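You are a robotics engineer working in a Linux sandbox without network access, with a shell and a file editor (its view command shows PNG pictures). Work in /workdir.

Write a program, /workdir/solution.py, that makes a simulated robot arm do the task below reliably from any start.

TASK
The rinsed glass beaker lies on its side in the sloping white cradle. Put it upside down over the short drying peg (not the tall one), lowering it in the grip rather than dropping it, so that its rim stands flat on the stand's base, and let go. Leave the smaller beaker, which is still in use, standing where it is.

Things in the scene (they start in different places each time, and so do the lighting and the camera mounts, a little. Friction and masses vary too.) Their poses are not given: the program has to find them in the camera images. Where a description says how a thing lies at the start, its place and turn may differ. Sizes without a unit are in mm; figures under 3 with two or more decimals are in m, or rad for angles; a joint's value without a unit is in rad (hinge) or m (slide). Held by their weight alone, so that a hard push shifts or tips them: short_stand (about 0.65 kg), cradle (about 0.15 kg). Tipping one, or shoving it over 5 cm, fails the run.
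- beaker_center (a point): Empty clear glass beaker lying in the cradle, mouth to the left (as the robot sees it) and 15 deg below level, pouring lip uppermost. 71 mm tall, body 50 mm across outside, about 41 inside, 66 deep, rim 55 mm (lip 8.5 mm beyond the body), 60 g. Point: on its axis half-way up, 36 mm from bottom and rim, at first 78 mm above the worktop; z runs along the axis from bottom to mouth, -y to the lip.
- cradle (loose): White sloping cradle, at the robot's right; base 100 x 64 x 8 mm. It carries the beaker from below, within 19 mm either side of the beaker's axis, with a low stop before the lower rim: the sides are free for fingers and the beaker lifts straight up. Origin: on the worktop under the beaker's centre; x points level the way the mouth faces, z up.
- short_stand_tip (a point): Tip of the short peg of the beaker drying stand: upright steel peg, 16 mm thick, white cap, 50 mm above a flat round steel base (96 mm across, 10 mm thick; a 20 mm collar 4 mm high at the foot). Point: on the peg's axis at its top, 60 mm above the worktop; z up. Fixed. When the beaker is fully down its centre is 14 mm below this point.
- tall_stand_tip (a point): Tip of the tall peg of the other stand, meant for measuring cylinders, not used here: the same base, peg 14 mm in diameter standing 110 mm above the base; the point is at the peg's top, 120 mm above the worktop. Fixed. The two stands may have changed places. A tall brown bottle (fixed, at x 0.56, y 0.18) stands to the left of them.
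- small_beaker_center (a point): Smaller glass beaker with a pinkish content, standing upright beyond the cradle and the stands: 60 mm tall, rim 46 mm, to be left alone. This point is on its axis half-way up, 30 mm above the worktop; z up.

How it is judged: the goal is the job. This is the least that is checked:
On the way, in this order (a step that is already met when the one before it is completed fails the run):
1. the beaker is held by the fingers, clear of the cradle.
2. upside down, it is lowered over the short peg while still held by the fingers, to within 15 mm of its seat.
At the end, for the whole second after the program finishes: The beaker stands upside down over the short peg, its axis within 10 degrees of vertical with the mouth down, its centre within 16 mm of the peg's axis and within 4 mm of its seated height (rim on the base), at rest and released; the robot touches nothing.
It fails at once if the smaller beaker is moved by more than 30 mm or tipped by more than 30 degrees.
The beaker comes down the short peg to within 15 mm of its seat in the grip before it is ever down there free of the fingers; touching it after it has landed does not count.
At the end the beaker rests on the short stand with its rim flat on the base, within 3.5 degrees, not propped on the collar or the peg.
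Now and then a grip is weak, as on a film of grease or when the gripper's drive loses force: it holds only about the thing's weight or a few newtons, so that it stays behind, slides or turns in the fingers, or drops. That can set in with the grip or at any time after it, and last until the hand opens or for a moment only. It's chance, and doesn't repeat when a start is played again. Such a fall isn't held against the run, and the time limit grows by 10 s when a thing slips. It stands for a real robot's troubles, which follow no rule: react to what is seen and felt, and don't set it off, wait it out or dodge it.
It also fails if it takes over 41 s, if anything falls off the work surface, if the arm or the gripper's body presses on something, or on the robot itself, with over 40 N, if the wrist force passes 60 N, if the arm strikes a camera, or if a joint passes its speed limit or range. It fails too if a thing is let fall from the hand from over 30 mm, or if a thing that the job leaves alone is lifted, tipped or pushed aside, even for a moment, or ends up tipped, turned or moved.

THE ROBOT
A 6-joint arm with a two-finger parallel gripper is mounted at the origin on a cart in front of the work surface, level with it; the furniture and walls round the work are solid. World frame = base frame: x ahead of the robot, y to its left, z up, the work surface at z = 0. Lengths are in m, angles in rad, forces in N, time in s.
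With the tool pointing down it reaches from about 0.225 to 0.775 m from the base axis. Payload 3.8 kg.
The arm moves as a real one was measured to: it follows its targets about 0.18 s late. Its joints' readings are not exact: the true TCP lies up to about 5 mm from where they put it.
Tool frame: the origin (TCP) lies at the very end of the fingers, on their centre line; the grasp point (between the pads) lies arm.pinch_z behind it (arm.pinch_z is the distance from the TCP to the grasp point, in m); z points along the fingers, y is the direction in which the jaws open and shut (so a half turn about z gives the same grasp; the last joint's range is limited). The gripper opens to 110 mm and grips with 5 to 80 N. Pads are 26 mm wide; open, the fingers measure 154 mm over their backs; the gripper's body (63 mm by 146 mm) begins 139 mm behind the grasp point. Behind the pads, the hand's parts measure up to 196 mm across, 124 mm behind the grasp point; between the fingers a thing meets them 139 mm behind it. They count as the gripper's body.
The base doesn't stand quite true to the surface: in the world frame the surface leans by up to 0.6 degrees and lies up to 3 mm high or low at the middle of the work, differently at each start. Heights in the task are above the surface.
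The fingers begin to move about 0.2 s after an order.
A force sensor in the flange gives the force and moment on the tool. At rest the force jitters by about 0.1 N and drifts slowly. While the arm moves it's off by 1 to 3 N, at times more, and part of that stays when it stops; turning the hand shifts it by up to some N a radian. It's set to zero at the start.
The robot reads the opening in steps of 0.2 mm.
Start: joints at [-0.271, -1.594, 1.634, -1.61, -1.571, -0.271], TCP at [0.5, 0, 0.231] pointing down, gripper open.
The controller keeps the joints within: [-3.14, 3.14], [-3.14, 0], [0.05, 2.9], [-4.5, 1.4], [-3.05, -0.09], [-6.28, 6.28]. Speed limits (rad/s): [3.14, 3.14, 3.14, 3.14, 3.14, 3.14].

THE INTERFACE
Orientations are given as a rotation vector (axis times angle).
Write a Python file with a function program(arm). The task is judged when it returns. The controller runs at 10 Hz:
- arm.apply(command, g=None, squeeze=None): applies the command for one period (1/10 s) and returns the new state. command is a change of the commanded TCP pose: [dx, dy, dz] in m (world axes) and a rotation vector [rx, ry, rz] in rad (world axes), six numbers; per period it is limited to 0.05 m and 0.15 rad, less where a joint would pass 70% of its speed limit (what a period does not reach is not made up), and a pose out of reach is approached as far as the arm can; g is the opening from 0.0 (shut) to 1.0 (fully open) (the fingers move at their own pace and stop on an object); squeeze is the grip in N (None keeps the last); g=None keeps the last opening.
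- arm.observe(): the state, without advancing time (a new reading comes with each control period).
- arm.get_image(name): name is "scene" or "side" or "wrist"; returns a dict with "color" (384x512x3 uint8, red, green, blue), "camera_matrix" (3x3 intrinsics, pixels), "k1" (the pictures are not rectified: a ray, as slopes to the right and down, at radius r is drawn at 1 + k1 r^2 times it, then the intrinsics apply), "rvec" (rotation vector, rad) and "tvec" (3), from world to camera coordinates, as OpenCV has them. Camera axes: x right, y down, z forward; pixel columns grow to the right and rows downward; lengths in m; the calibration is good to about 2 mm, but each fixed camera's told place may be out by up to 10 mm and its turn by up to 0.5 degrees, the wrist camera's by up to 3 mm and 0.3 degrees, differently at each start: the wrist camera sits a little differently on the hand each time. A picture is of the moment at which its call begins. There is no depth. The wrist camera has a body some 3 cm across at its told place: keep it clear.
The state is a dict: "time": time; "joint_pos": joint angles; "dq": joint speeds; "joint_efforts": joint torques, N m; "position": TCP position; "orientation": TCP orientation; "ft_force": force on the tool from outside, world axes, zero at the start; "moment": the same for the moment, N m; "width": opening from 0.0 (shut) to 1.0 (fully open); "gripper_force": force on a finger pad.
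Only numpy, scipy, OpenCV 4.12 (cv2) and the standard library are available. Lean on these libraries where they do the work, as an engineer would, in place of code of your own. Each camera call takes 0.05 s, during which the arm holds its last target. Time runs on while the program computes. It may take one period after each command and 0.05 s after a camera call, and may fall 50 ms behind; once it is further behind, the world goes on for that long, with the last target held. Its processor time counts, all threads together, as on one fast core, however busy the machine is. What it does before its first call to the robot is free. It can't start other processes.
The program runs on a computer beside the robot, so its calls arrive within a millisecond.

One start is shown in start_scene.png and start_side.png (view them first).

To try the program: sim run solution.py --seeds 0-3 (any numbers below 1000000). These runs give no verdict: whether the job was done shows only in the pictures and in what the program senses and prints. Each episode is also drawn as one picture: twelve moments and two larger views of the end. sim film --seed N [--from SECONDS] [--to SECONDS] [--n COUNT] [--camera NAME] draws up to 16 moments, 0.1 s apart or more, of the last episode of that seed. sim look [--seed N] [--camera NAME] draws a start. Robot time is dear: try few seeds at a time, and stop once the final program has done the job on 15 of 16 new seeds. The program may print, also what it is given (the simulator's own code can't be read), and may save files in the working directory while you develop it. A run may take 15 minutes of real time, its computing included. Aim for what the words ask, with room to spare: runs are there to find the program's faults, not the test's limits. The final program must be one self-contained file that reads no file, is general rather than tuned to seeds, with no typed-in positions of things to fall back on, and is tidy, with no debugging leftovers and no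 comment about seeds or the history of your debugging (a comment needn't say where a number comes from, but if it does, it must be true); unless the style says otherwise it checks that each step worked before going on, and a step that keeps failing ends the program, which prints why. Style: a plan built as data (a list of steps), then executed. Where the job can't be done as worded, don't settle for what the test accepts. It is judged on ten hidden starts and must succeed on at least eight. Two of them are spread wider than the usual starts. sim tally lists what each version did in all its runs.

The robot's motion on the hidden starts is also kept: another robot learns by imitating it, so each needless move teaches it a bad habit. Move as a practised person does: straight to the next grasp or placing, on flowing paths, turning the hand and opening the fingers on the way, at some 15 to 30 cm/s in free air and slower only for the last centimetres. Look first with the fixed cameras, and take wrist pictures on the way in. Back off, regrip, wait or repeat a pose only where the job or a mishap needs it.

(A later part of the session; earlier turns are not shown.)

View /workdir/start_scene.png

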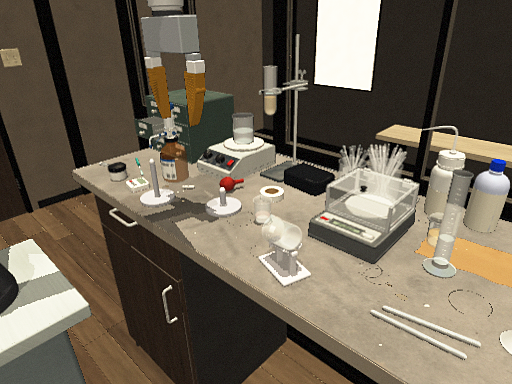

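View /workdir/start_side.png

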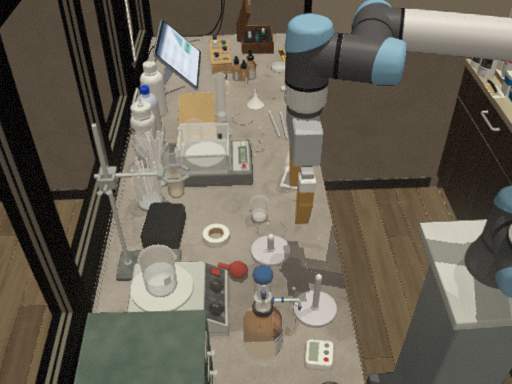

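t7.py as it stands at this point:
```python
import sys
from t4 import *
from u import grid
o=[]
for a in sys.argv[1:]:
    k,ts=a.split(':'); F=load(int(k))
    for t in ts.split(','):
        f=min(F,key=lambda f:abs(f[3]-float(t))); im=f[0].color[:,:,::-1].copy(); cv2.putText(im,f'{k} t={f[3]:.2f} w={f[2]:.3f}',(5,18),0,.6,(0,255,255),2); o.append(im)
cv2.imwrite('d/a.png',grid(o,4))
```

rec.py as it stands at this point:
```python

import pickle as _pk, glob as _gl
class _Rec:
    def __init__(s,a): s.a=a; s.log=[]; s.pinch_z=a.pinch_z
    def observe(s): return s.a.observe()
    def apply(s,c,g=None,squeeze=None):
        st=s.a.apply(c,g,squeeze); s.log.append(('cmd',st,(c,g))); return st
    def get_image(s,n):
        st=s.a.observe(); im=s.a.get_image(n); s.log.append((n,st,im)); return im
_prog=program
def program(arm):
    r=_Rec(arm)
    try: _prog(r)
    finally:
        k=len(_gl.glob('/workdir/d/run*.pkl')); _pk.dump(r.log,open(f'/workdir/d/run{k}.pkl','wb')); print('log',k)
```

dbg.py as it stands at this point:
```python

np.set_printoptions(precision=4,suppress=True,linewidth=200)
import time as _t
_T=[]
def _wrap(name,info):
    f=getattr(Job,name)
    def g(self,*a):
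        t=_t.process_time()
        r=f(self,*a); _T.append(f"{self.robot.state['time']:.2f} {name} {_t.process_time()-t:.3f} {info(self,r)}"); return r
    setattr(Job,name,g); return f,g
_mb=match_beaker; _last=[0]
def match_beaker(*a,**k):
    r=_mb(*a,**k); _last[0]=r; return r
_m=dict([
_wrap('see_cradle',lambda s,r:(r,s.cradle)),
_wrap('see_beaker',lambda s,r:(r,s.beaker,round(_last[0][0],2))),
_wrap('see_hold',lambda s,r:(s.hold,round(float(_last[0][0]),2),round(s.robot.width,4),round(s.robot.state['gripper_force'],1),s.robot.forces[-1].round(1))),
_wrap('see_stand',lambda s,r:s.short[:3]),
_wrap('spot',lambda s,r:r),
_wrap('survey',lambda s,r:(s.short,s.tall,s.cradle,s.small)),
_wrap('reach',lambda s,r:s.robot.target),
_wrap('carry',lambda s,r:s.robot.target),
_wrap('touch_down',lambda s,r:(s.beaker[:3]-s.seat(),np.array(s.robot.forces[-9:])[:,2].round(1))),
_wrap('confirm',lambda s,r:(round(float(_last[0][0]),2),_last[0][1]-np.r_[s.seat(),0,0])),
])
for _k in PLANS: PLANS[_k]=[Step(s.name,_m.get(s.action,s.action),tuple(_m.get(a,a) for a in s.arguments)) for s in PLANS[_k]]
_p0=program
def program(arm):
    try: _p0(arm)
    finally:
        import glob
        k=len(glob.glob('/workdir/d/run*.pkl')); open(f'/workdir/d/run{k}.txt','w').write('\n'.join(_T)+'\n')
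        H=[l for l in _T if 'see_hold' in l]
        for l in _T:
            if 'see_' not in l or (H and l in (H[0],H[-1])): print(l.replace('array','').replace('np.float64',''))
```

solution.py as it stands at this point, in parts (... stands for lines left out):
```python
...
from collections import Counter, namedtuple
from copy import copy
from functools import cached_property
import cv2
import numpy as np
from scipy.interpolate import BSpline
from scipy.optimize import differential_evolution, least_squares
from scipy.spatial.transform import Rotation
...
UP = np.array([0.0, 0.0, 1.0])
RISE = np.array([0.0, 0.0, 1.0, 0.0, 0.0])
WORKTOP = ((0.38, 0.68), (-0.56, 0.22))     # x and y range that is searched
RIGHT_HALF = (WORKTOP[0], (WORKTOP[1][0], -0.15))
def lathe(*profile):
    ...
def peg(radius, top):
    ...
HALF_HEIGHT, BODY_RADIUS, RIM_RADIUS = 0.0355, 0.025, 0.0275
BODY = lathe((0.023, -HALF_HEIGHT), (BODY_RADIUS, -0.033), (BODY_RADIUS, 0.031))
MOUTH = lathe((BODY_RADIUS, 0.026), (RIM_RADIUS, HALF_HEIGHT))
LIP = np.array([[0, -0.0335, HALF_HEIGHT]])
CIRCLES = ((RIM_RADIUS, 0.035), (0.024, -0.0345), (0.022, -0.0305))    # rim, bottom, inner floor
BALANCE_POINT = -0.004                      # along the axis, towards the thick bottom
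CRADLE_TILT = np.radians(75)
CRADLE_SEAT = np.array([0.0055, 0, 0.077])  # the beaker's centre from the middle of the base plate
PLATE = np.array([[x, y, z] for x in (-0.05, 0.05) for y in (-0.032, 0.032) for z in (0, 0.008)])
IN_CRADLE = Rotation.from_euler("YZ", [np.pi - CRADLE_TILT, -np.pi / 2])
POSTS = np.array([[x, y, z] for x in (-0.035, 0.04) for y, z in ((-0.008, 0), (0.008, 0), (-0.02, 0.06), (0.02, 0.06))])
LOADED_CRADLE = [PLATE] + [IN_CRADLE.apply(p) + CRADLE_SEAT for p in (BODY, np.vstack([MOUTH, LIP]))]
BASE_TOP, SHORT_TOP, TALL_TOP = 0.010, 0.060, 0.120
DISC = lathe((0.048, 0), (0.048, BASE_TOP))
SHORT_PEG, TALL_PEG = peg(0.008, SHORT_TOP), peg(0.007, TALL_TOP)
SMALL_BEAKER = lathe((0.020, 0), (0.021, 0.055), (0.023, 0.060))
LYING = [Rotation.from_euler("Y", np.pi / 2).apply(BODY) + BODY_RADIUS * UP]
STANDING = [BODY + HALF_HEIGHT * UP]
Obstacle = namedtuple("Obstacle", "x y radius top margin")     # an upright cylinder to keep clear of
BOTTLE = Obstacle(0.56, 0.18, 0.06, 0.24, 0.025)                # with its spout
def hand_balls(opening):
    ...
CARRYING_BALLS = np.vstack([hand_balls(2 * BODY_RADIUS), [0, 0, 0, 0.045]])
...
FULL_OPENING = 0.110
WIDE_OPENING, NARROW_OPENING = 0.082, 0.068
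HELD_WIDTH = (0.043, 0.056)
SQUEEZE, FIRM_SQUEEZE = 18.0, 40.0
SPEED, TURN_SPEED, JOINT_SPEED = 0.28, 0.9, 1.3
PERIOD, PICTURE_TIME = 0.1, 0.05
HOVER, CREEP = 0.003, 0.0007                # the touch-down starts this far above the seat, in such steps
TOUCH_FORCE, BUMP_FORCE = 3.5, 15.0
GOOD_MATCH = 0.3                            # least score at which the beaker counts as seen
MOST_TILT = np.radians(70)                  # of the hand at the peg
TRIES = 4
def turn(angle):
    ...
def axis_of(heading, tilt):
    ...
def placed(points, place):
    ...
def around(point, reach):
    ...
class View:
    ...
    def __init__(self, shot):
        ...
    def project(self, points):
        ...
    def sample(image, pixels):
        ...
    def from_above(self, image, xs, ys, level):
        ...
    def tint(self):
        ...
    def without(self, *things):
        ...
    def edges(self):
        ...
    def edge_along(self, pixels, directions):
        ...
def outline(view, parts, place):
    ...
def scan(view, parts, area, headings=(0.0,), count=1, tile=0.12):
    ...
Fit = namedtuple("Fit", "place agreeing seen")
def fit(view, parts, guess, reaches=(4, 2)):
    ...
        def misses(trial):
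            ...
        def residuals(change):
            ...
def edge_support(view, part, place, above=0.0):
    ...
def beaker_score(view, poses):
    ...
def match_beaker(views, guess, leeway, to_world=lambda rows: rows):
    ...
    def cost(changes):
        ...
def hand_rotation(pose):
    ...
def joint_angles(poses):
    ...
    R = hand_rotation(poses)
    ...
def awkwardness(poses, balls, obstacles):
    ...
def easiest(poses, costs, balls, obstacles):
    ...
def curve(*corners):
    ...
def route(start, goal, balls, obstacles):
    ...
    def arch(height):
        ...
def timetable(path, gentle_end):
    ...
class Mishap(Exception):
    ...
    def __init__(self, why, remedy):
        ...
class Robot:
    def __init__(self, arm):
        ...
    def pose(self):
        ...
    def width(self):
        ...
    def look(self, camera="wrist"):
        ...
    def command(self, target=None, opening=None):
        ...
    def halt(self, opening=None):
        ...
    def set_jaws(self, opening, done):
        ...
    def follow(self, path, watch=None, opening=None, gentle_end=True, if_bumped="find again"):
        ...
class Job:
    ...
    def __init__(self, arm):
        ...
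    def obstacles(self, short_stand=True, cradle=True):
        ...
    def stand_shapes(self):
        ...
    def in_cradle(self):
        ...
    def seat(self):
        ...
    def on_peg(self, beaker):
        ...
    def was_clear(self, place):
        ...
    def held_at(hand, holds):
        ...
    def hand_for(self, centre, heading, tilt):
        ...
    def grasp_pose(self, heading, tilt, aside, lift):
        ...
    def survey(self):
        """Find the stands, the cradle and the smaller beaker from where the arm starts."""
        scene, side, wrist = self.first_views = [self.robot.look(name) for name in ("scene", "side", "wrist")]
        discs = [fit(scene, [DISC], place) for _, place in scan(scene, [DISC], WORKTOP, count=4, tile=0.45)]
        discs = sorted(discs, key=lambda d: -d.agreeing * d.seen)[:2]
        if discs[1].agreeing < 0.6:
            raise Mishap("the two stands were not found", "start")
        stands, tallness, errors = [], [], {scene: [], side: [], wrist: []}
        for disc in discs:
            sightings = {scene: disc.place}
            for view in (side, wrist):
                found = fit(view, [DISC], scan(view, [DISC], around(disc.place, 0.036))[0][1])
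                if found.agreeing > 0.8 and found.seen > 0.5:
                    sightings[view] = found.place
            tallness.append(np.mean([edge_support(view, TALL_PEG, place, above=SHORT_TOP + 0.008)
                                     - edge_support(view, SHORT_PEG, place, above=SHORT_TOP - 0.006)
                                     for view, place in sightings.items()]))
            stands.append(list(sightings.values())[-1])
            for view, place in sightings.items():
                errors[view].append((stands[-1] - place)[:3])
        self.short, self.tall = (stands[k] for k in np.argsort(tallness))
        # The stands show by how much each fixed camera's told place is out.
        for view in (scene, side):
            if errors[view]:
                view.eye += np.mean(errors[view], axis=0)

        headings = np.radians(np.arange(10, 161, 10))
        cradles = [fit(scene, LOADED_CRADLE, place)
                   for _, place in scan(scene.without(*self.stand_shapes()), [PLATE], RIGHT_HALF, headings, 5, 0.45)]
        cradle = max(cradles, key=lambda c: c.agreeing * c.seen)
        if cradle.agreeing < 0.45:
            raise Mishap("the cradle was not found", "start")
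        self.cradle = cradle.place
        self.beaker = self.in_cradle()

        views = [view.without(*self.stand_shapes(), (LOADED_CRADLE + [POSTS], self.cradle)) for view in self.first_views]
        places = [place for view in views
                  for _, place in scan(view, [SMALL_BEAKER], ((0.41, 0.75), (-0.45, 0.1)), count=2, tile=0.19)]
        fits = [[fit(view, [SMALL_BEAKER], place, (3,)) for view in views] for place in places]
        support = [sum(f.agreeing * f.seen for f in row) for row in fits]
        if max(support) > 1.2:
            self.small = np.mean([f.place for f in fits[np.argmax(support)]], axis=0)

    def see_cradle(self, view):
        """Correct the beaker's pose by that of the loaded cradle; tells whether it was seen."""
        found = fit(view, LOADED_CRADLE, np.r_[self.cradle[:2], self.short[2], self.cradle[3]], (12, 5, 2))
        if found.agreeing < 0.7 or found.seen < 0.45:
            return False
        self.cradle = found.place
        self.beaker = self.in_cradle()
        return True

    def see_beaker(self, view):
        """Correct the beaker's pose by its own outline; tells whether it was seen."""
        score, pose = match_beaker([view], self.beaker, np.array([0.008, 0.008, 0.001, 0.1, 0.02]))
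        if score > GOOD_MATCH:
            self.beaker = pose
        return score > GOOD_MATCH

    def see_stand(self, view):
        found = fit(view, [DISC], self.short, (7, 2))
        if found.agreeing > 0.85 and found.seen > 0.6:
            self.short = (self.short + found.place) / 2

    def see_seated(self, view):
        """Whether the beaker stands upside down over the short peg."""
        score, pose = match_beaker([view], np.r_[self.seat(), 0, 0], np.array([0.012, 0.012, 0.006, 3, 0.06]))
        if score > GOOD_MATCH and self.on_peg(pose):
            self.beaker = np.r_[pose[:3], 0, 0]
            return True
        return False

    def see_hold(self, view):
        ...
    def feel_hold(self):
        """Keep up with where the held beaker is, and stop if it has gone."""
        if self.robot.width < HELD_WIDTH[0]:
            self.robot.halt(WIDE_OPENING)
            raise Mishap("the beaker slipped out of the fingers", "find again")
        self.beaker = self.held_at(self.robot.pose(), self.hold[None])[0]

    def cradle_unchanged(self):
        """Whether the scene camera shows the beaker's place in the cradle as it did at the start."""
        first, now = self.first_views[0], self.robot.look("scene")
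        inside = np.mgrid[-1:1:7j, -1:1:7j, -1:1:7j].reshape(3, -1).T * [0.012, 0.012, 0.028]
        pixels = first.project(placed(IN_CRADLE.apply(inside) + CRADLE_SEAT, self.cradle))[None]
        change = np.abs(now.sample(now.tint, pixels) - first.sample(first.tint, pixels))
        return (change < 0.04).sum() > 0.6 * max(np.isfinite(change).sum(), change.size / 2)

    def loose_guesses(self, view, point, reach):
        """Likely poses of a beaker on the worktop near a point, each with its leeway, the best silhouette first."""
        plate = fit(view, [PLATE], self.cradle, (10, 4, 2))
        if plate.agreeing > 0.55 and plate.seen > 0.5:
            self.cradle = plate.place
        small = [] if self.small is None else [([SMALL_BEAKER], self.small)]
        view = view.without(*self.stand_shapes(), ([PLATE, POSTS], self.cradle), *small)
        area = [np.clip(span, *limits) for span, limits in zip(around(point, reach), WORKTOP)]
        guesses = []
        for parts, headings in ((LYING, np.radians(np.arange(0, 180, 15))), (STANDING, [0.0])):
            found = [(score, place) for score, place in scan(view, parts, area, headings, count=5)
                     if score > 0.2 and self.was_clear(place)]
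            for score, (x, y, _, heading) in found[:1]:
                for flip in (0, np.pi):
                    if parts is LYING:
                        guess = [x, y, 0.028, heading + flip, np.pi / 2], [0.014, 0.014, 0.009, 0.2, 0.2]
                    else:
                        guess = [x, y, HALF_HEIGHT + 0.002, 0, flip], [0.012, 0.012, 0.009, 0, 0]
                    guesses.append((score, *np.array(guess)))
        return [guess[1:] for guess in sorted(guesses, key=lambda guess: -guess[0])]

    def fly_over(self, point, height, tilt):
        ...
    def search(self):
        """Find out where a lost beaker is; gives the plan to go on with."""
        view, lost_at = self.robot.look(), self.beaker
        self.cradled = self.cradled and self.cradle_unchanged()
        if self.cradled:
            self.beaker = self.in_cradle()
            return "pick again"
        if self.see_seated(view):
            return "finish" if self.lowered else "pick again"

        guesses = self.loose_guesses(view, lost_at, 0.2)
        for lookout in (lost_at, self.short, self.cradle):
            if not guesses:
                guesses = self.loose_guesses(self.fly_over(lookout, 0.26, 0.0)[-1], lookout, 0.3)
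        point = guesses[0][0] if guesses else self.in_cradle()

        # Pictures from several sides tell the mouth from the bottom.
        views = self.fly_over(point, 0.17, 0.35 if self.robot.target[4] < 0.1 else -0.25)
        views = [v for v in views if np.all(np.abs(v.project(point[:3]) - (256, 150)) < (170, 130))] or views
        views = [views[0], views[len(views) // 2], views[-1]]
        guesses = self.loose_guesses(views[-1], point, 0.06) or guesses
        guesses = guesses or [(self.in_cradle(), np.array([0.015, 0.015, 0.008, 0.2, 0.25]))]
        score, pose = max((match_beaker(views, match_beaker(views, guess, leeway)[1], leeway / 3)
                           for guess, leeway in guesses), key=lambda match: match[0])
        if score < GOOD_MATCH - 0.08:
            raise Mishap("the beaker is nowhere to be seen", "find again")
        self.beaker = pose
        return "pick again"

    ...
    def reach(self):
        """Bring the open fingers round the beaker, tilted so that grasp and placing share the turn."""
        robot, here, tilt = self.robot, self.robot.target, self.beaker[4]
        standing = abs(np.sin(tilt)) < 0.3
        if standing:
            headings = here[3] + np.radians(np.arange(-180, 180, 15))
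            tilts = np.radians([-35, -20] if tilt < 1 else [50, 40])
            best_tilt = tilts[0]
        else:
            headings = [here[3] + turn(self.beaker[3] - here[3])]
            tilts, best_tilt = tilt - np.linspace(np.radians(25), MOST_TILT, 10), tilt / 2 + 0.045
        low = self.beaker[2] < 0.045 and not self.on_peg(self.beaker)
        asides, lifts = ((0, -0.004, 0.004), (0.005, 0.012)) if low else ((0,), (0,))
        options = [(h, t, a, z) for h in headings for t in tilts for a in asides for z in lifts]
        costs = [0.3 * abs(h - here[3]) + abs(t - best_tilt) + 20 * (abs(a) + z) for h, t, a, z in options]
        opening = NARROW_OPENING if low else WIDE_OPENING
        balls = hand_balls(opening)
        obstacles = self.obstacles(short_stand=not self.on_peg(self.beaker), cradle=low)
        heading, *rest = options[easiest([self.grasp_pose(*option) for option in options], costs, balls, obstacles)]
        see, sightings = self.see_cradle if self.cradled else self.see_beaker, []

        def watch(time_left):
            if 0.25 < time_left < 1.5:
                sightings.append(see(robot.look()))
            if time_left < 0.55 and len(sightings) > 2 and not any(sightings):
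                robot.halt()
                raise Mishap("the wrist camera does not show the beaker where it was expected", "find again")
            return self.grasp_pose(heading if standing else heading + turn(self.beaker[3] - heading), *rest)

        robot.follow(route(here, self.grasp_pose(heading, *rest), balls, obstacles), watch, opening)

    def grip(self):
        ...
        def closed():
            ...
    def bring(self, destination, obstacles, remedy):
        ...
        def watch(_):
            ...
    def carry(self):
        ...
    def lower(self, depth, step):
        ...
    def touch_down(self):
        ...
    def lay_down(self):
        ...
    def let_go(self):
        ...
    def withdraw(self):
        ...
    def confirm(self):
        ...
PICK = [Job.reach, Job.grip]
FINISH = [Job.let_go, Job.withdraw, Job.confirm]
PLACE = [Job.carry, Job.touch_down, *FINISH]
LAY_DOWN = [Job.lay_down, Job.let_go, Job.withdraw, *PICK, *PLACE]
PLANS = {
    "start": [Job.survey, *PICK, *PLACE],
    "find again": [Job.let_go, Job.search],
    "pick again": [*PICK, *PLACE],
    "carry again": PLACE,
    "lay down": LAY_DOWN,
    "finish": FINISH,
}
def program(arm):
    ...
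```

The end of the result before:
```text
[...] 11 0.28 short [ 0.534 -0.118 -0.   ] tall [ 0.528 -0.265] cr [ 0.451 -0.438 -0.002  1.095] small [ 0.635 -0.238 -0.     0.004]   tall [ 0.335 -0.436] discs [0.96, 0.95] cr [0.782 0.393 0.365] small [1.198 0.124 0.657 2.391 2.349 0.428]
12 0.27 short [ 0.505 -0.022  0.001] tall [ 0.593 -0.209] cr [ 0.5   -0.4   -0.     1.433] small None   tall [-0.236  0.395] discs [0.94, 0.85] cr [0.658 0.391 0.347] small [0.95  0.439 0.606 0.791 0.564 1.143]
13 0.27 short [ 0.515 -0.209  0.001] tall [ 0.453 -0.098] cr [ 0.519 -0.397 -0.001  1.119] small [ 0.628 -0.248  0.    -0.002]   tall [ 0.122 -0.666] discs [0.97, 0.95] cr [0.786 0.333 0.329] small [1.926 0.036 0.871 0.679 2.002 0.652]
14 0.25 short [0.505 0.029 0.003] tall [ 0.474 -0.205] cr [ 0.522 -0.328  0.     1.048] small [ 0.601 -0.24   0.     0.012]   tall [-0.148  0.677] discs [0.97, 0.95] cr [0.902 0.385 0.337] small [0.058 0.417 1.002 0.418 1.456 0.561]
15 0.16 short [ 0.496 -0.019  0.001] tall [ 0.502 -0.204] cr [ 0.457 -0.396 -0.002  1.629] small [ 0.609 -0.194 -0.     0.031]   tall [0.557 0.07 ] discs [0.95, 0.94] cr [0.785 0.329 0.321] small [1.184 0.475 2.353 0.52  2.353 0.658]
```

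```bash
cd /workdir; sed -i 's/max(support) > 1.2/max(support) > 1.05/' solution.py; sed -i 's/(.7 if/(.45 if/' drop.py
cat > dbg.py <<'E'

np.set_printoptions(precision=4,suppress=True,linewidth=200)
import time as _t, functools as _ft
_T=[]; _M=[]
def _wrap(name,info):
    f=getattr(Job,name)
    @_ft.wraps(f)
    def g(self,*a):
        t=_t.process_time(); n=len(_M)
        r=f(self,*a); _T.append(f"{self.robot.state['time']:.2f} {name} {_t.process_time()-t:.3f} {info(self,r,_M[n:])}"); return r
    setattr(Job,name,g); return f,g
_mb=match_beaker
def match_beaker(*a,**k):
    r=_mb(*a,**k); _M.append((round(float(r[0]),2),r[1])); return r
_m=dict([
_wrap('see_cradle',lambda s,r,m:(r,s.cradle)),
_wrap('see_beaker',lambda s,r,m:(r,m)),
_wrap('see_hold',lambda s,r,m:(s.hold,m[0][0],round(s.robot.width,4),round(s.robot.state['gripper_force'],1),s.robot.forces[-1].round(1))),
_wrap('see_stand',lambda s,r,m:s.short[:3]),
_wrap('see_seated',lambda s,r,m:(r,m[0][0],m[0][1]-np.r_[s.seat(),0,0])),
_wrap('cradle_unchanged',lambda s,r,m:r),
_wrap('loose_guesses',lambda s,r,m:[g[0] for g in r[::2]]),
_wrap('search',lambda s,r,m:(r,s.beaker,m[2::2])),
_wrap('survey',lambda s,r,m:(s.short[:3],s.tall[:2],s.cradle,s.small)),
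_wrap('reach',lambda s,r,m:(s.robot.target,[x[0] for x in m])),
_wrap('carry',lambda s,r,m:s.robot.target),
_wrap('lay_down',lambda s,r,m:s.robot.target),
_wrap('lower',lambda s,r,m:(r,s.beaker[:3]-s.seat(),np.array(s.robot.forces[-6:])[:,2].round(1))),
])
for _k in PLANS: PLANS[_k]=[_m.get(s,s) for s in PLANS[_k]]
_p0=program
def program(arm):
    try: _p0(arm)
    finally:
        import glob
        k=len(glob.glob('/workdir/d/run*.pkl')); open(f'/workdir/d/run{k}.txt','w').write('\n'.join(_T)+'\n')
        for l in _T:
            if 'see_' not in l or 'seated' in l: print(l.replace('array','').replace('np.float64',''))
E
cat > dr.sh <<'E'
for a in "$@"; do set -- $a; (cat solution.py dbg.py drop.py rec.py; echo "DELAYS=[$2]") > dev.py; sim run dev.py --seeds $1 | grep -v '^1 run'; done
E
bash dr.sh "4 0" "5 0.4" "6 0.9" "7 1.3"
```

```text
seed 4: ran (13.37 s, 0.07 s of it while the program computed)
  peaks (forces smoothed over 0.04 s; joint_speed as a share of its limit): {'wrist_N': 7.98, 'joint_speed': 0.43}
  printed:
    drop delay 0
    4.7 s, step 'carry': the beaker slipped out of the fingers
    the beaker stands upside down over the short peg
    0.15 survey 0.217 (([ 0.4971, -0.0019,  0.0014]), ([ 0.4774, -0.2619]), ([ 0.4542, -0.3936,  0.0006,  1.1049]), ([ 0.5722, -0.1596, -0.0001, -0.0076]))
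    3.07 reach 0.241 (([ 0.4494, -0.3887,  0.081 ,  1.1154,  0.6981]), [])
    4.97 cradle_unchanged 0.008 True
    4.97 search 0.013 ('pick again', ([ 0.4511, -0.3853,  0.08  ,  1.1154,  1.309 ]), [])
    6.62 reach 0.240 (([ 0.4495, -0.3888,  0.0812,  1.1162,  0.6981]), [])
    10.32 carry 1.457 [ 0.4969 -0.0032  0.0547  2.3379 -0.6044]
    11.12 lower 0.014 (np.True_, ([ 0.0003, -0.0001, -0.0003]), ([0.4, 0.2, 0.4, 2.4, 7. , 9.7]))
    12.02 see_seated 0.052 (True, 0.56, ([ 0.0005, -0.0003,  0.0006,  0.2822, -0.0039]))
    log 16
seed 4 drawn, picture: /workdir/pics/film_26_4.png
seed 5: ran (20.44 s, 1.34 s of it while the program computed)
  peaks (forces smoothed over 0.04 s; joint_speed as a share of its limit): {'wrist_N': 55.89, 'joint_speed': 0.43}
  printed:
    drop delay 0.4
    5.2 s, step 'carry': the beaker slipped out of the fingers
    9.5 s, step 'reach': the hand met something
    the beaker stands upside down over the short peg
    0.15 survey 0.329 (([ 0.4548, -0.2639, -0.001 ]), ([ 0.5815, -0.0901]), ([ 0.5064, -0.437 , -0.0012,  1.5172]), ([ 0.5925, -0.1995, -0.0002,  0.0254]))
    3.44 reach 0.266 (([ 0.5001, -0.4343,  0.0768,  1.5077,  0.6981]), [])
    5.49 cradle_unchanged 0.013 False
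    5.49 see_seated 0.056 (False, 0.14, ([ 0.0017,  0.0103, -0.0037,  0.5233, -0.0196]))
    5.49 loose_guesses 0.156 [([ 0.437 , -0.356 ,  0.028 ,  1.0472,  1.5708]), ([ 0.446 , -0.35  ,  0.0375,  0.    ,  0.    ])]
    6.47 loose_guesses 0.020 [([ 0.452 , -0.365 ,  0.028 ,  1.309 ,  1.5708]), ([ 0.455 , -0.362 ,  0.0375,  0.    ,  0.    ])]
    6.47 search 1.055 ('pick again', ([ 0.4516, -0.3675,  0.0219,  1.1418,  1.6107]), [(0.33, ([ 0.4516, -0.3675,  0.0219,  1.1418,  1.6107])), (0.2, ([ 0.4539, -0.3634,  0.0276,  4.4379,  1.5487])), (0.21, ([ 0.4458, -0.3741,  0.0268,  0.    ,  0.    ])), (0.24, ([ 0.4587, -0.3549,  0.0257,  0.    ,  3.1416]))])
    9.64 see_seated 0.064 (False, 0.1, ([-0.0009,  0.0113, -0.0054, -0.4891,  0.0453]))
    9.64 loose_guesses 0.180 [([ 0.452 , -0.368 ,  0.028 ,  1.309 ,  1.5708]), ([ 0.452 , -0.38  ,  0.0375,  0.    ,  0.    ])]
    11.40 loose_guesses 0.032 [([ 0.452 , -0.365 ,  0.028 ,  1.0472,  1.5708]), ([ 0.449 , -0.368 ,  0.0375,  0.    ,  0.    ])]
    11.40 search 1.034 ('pick again', ([ 0.4498, -0.3667,  0.0232,  1.1531,  1.6302]), [(0.37, ([ 0.4498, -0.3667,  0.0232,  1.1531,  1.6302])), (0.24, ([ 0.4504, -0.3645,  0.0253,  4.274 ,  1.579 ])), (0.2, ([ 0.4418, -0.3722,  0.0309,  0.    ,  0.    ])), (0.26, ([ 0.4449, -0.3738,  0.0375,  0.    ,  3.1416]))])
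    14.22 reach 0.498 (([ 0.4478, -0.3706,  0.0286,  1.1606,  0.8448]), [0.41, 0.42, 0.39, 0.41, 0.45, 0.42, 0.34, 0.35, 0.36])
    17.52 carry 1.294 [ 0.4528 -0.2576  0.0481  1.3352 -0.7999]
    18.12 lower 0.014 (np.True_, ([ 0.0001, -0.0002,  0.0011]), ([-1.6, -1.6, -1.4, -0.2,  4.2,  6. ]))
    19.02 see_seated 0.048 (True, 0.55, ([ 0.0005, -0.0059, -0.0014, -0.4509, -0.0117]))
    log 17
seed 5 drawn, picture: /workdir/pics/film_27_5.png
seed 6: stopped at 12.10 s: the force at the wrist passed 60 N (12.1 s, 1.35 s of it while the program computed)
  peaks (forces smoothed over 0.04 s; joint_speed as a share of its limit): {'wrist_N': 67.45, 'joint_speed': 0.43}
  printed:
    drop delay 0.9
    5.4 s, step 'carry': the beaker slipped out of the fingers
    6.8 s, step 'search': the beaker is nowhere to be seen
    0.15 survey 0.302 (([ 0.5674, -0.2263,  0.0008]), ([ 0.4778, -0.1081]), ([ 0.4548, -0.3621,  0.0002,  1.1845]), ([ 0.6993, -0.2269,  0.0001,  0.0037]))
    3.19 reach 0.251 (([ 0.4529, -0.3582,  0.0826,  1.1692,  0.6981]), [])
    5.69 cradle_unchanged 0.009 False
    5.69 see_seated 0.032 (False, 0.2, ([-0.0075,  0.0059, -0.0008,  2.0047,  0.0501]))
    5.69 loose_guesses 0.112 [([ 0.434 , -0.2333,  0.028 ,  0.7854,  1.5708]), ([ 0.44  , -0.2303,  0.0375,  0.    ,  0.    ])]
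    6.80 loose_guesses 0.024 []
    7.39 see_seated 0.040 (False, 0.06, ([-0.0113,  0.0112, -0.0018, -1.4828,  0.0118]))
    7.39 loose_guesses 0.136 [([ 0.656 , -0.1523,  0.0375,  0.    ,  0.    ]), ([ 0.461 , -0.3293,  0.028 ,  2.618 ,  1.5708])]
    8.69 loose_guesses 0.032 []
    8.69 search 0.937 ('pick again', ([ 0.4618, -0.3337,  0.0225,  2.7208,  1.5356]), [(0.15, ([ 0.6717, -0.1415,  0.0263,  0.    ,  0.    ])), (0.18, ([ 0.6712, -0.137 ,  0.0444,  0.    ,  3.1416])), (0.26, ([ 0.4618, -0.3337,  0.0225,  2.7208,  1.5356])), (0.25, ([ 0.464 , -0.3347,  0.0205,  5.8915,  1.5427]))])
    log 18
seed 6 drawn, picture: /workdir/pics/film_28_6.png
seed 7: ran (24.29 s, 0.69 s of it while the program computed)
  peaks (forces smoothed over 0.04 s; joint_speed as a share of its limit): {'wrist_N': 7.19, 'joint_speed': 0.42}
  printed:
    drop delay 1.3
    the beaker moved in the fingers
    6.0 s, step 'carry': the beaker slipped out of the fingers
    the beaker stands upside down over the short peg
    0.15 survey 0.330 (([ 0.4735, -0.2992, -0.0003]), ([0.4782, 0.0133]), ([ 0.5003, -0.4401, -0.0006,  1.1929]), ([ 0.6096, -0.1884, -0.0001,  0.0193]))
    3.30 reach 0.270 (([ 0.4996, -0.4383,  0.0784,  1.2141,  0.6981]), [])
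    6.25 cradle_unchanged 0.010 False
    6.25 see_seated 0.068 (False, 0.22, ([-0.0089, -0.0067, -0.003 , -2.6476, -0.0562]))
    6.25 loose_guesses 0.172 [([ 0.419 , -0.3947,  0.0375,  0.    ,  0.    ]), ([ 0.413 , -0.4067,  0.028 ,  1.0472,  1.5708])]
    7.84 loose_guesses 0.028 [([ 0.425 , -0.3767,  0.0375,  0.    ,  0.    ]), ([ 0.425 , -0.3647,  0.028 ,  1.8326,  1.5708])]
    7.84 search 0.987 ('pick again', ([ 0.4256, -0.3793,  0.0349,  0.    ,  3.1416]), [(0.4, ([ 0.4255, -0.3795,  0.0345,  0.    ,  0.    ])), (0.47, ([ 0.4256, -0.3793,  0.0349,  0.    ,  3.1416])), (0.14, ([ 0.421 , -0.3692,  0.0252,  1.7351,  1.6012])), (0.16, ([ 0.4317, -0.375 ,  0.0355,  4.7555,  1.6967]))])
    9.89 reach 0.434 (([ 0.4257, -0.3805,  0.0342,  1.2143,  0.8727]), [0.49, 0.51, 0.49, 0.46, 0.42, 0.45, 0.43, 0.4, 0.43])
    10.19 carry 0.000 [ 0.4257 -0.3805  0.0342  1.2143  0.8727]
    14.59 lower 0.030 (np.True_, ([-0.0214,  0.0968, -0.021 ]), ([-1.9, -1.5, -1.4, -1.5,  2.4,  6.5]))
    14.59 lay_down 1.253 [ 0.4541 -0.196   0.0294  1.2144 -0.6206]
    18.14 reach 0.421 (([ 0.4533, -0.2013,  0.0317,  1.2031,  0.7945]), [0.44, 0.43, 0.46, 0.39, 0.42, 0.34, 0.38, 0.35, 0.36])
    21.44 carry 1.252 [ 0.4749 -0.288   0.0531  1.2031 -0.8102]
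    22.04 lower 0.015 (np.True_, ([ 0.0001, -0.0004,  0.0013]), ([-2.7, -2.7, -2.3,  1.4,  4.2,  6.2]))
    22.94 see_seated 0.044 (True, 0.54, ([-0.0007,  0.0003, -0.0008, -0.8236,  0.0391]))
    log 19
seed 7 drawn, picture: /workdir/pics/film_29_7.png
```

```bash
cd /workdir; python3 t7.py 17:5.5,6.5,9.2,9.7 18:5.7,6.8,7.4,8.7 18:10.5,11.3,11.7,12; grep see_beaker d/run17.txt d/run18.txt | sed 's/array//g' | cut -c1-120
```

View /workdir/d/a.png

View /workdir/pics/film_28_6.png

```text
d/run17.txt:7.94 see_beaker 0.048 (np.True_, [(0.39, ([ 0.4486, -0.3653,  0.0227,  1.155 ,  1.6304]))])
d/run17.txt:8.09 see_beaker 0.052 (np.True_, [(0.4, ([ 0.4502, -0.366 ,  0.0217,  1.1672,  1.6403]))])
d/run17.txt:8.24 see_beaker 0.044 (np.True_, [(0.42, ([ 0.4499, -0.3672,  0.0227,  1.1486,  1.6323]))])
d/run17.txt:8.39 see_beaker 0.031 (np.True_, [(0.44, ([ 0.4492, -0.3666,  0.0237,  1.1442,  1.639 ]))])
d/run17.txt:8.54 see_beaker 0.048 (np.True_, [(0.43, ([ 0.4471, -0.3667,  0.0246,  1.1494,  1.6485]))])
d/run17.txt:8.69 see_beaker 0.048 (np.True_, [(0.42, ([ 0.4488, -0.3673,  0.0254,  1.1652,  1.6417]))])
d/run17.txt:8.84 see_beaker 0.044 (np.True_, [(0.37, ([ 0.4491, -0.3675,  0.0254,  1.1714,  1.6397]))])
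d/run17.txt:8.99 see_beaker 0.036 (np.True_, [(0.37, ([ 0.4491, -0.3676,  0.0254,  1.1704,  1.6374]))])
d/run17.txt:12.67 see_beaker 0.062 (np.True_, [(0.41, ([ 0.45  , -0.3666,  0.0229,  1.1728,  1.6248]))])
d/run17.txt:12.82 see_beaker 0.044 (np.True_, [(0.42, ([ 0.45  , -0.3661,  0.0229,  1.1669,  1.6273]))])
d/run17.txt:12.97 see_beaker 0.060 (np.True_, [(0.39, ([ 0.4497, -0.3661,  0.0221,  1.1547,  1.6441]))])
d/run17.txt:13.12 see_beaker 0.044 (np.True_, [(0.41, ([ 0.45  , -0.3661,  0.0212,  1.1494,  1.646 ]))])
d/run17.txt:13.27 see_beaker 0.047 (np.True_, [(0.45, ([ 0.4493, -0.3665,  0.0222,  1.164 ,  1.6441]))])
d/run17.txt:13.42 see_beaker 0.031 (np.True_, [(0.42, ([ 0.4463, -0.3659,  0.023 ,  1.1352,  1.6511]))])
d/run17.txt:13.57 see_beaker 0.032 (np.True_, [(0.34, ([ 0.447 , -0.3656,  0.0231,  1.1351,  1.6489]))])
d/run17.txt:13.72 see_beaker 0.039 (np.True_, [(0.35, ([ 0.4494, -0.3669,  0.024 ,  1.1501,  1.6419]))])
d/run17.txt:13.87 see_beaker 0.031 (np.True_, [(0.36, ([ 0.4494, -0.367 ,  0.0239,  1.1606,  1.6408]))])
d/run18.txt:10.90 see_beaker 0.028 (np.False_, [(0.26, ([ 0.4654, -0.336 ,  0.0228,  2.7743,  1.5166]))])
d/run18.txt:11.05 see_beaker 0.056 (np.True_, [(0.33, ([ 0.465 , -0.3358,  0.0217,  2.7609,  1.5157]))])
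d/run18.txt:11.20 see_beaker 0.048 (np.True_, [(0.38, ([ 0.4648, -0.3357,  0.0211,  2.732 ,  1.4959]))])
d/run18.txt:11.35 see_beaker 0.036 (np.True_, [(0.4, ([ 0.4642, -0.3361,  0.0205,  2.7237,  1.4796]))])
d/run18.txt:11.50 see_beaker 0.035 (np.True_, [(0.36, ([ 0.4638, -0.336 ,  0.0205,  2.7387,  1.4776]))])
d/run18.txt:11.65 see_beaker 0.052 (np.True_, [(0.34, ([ 0.4635, -0.3358,  0.0203,  2.7095,  1.4712]))])
d/run18.txt:11.80 see_beaker 0.056 (np.True_, [(0.43, ([ 0.4627, -0.336 ,  0.0203,  2.7437,  1.4537]))])
d/run18.txt:11.95 see_beaker 0.052 (np.True_, [(0.39, ([ 0.4628, -0.3359,  0.0204,  2.7512,  1.4427]))])
```

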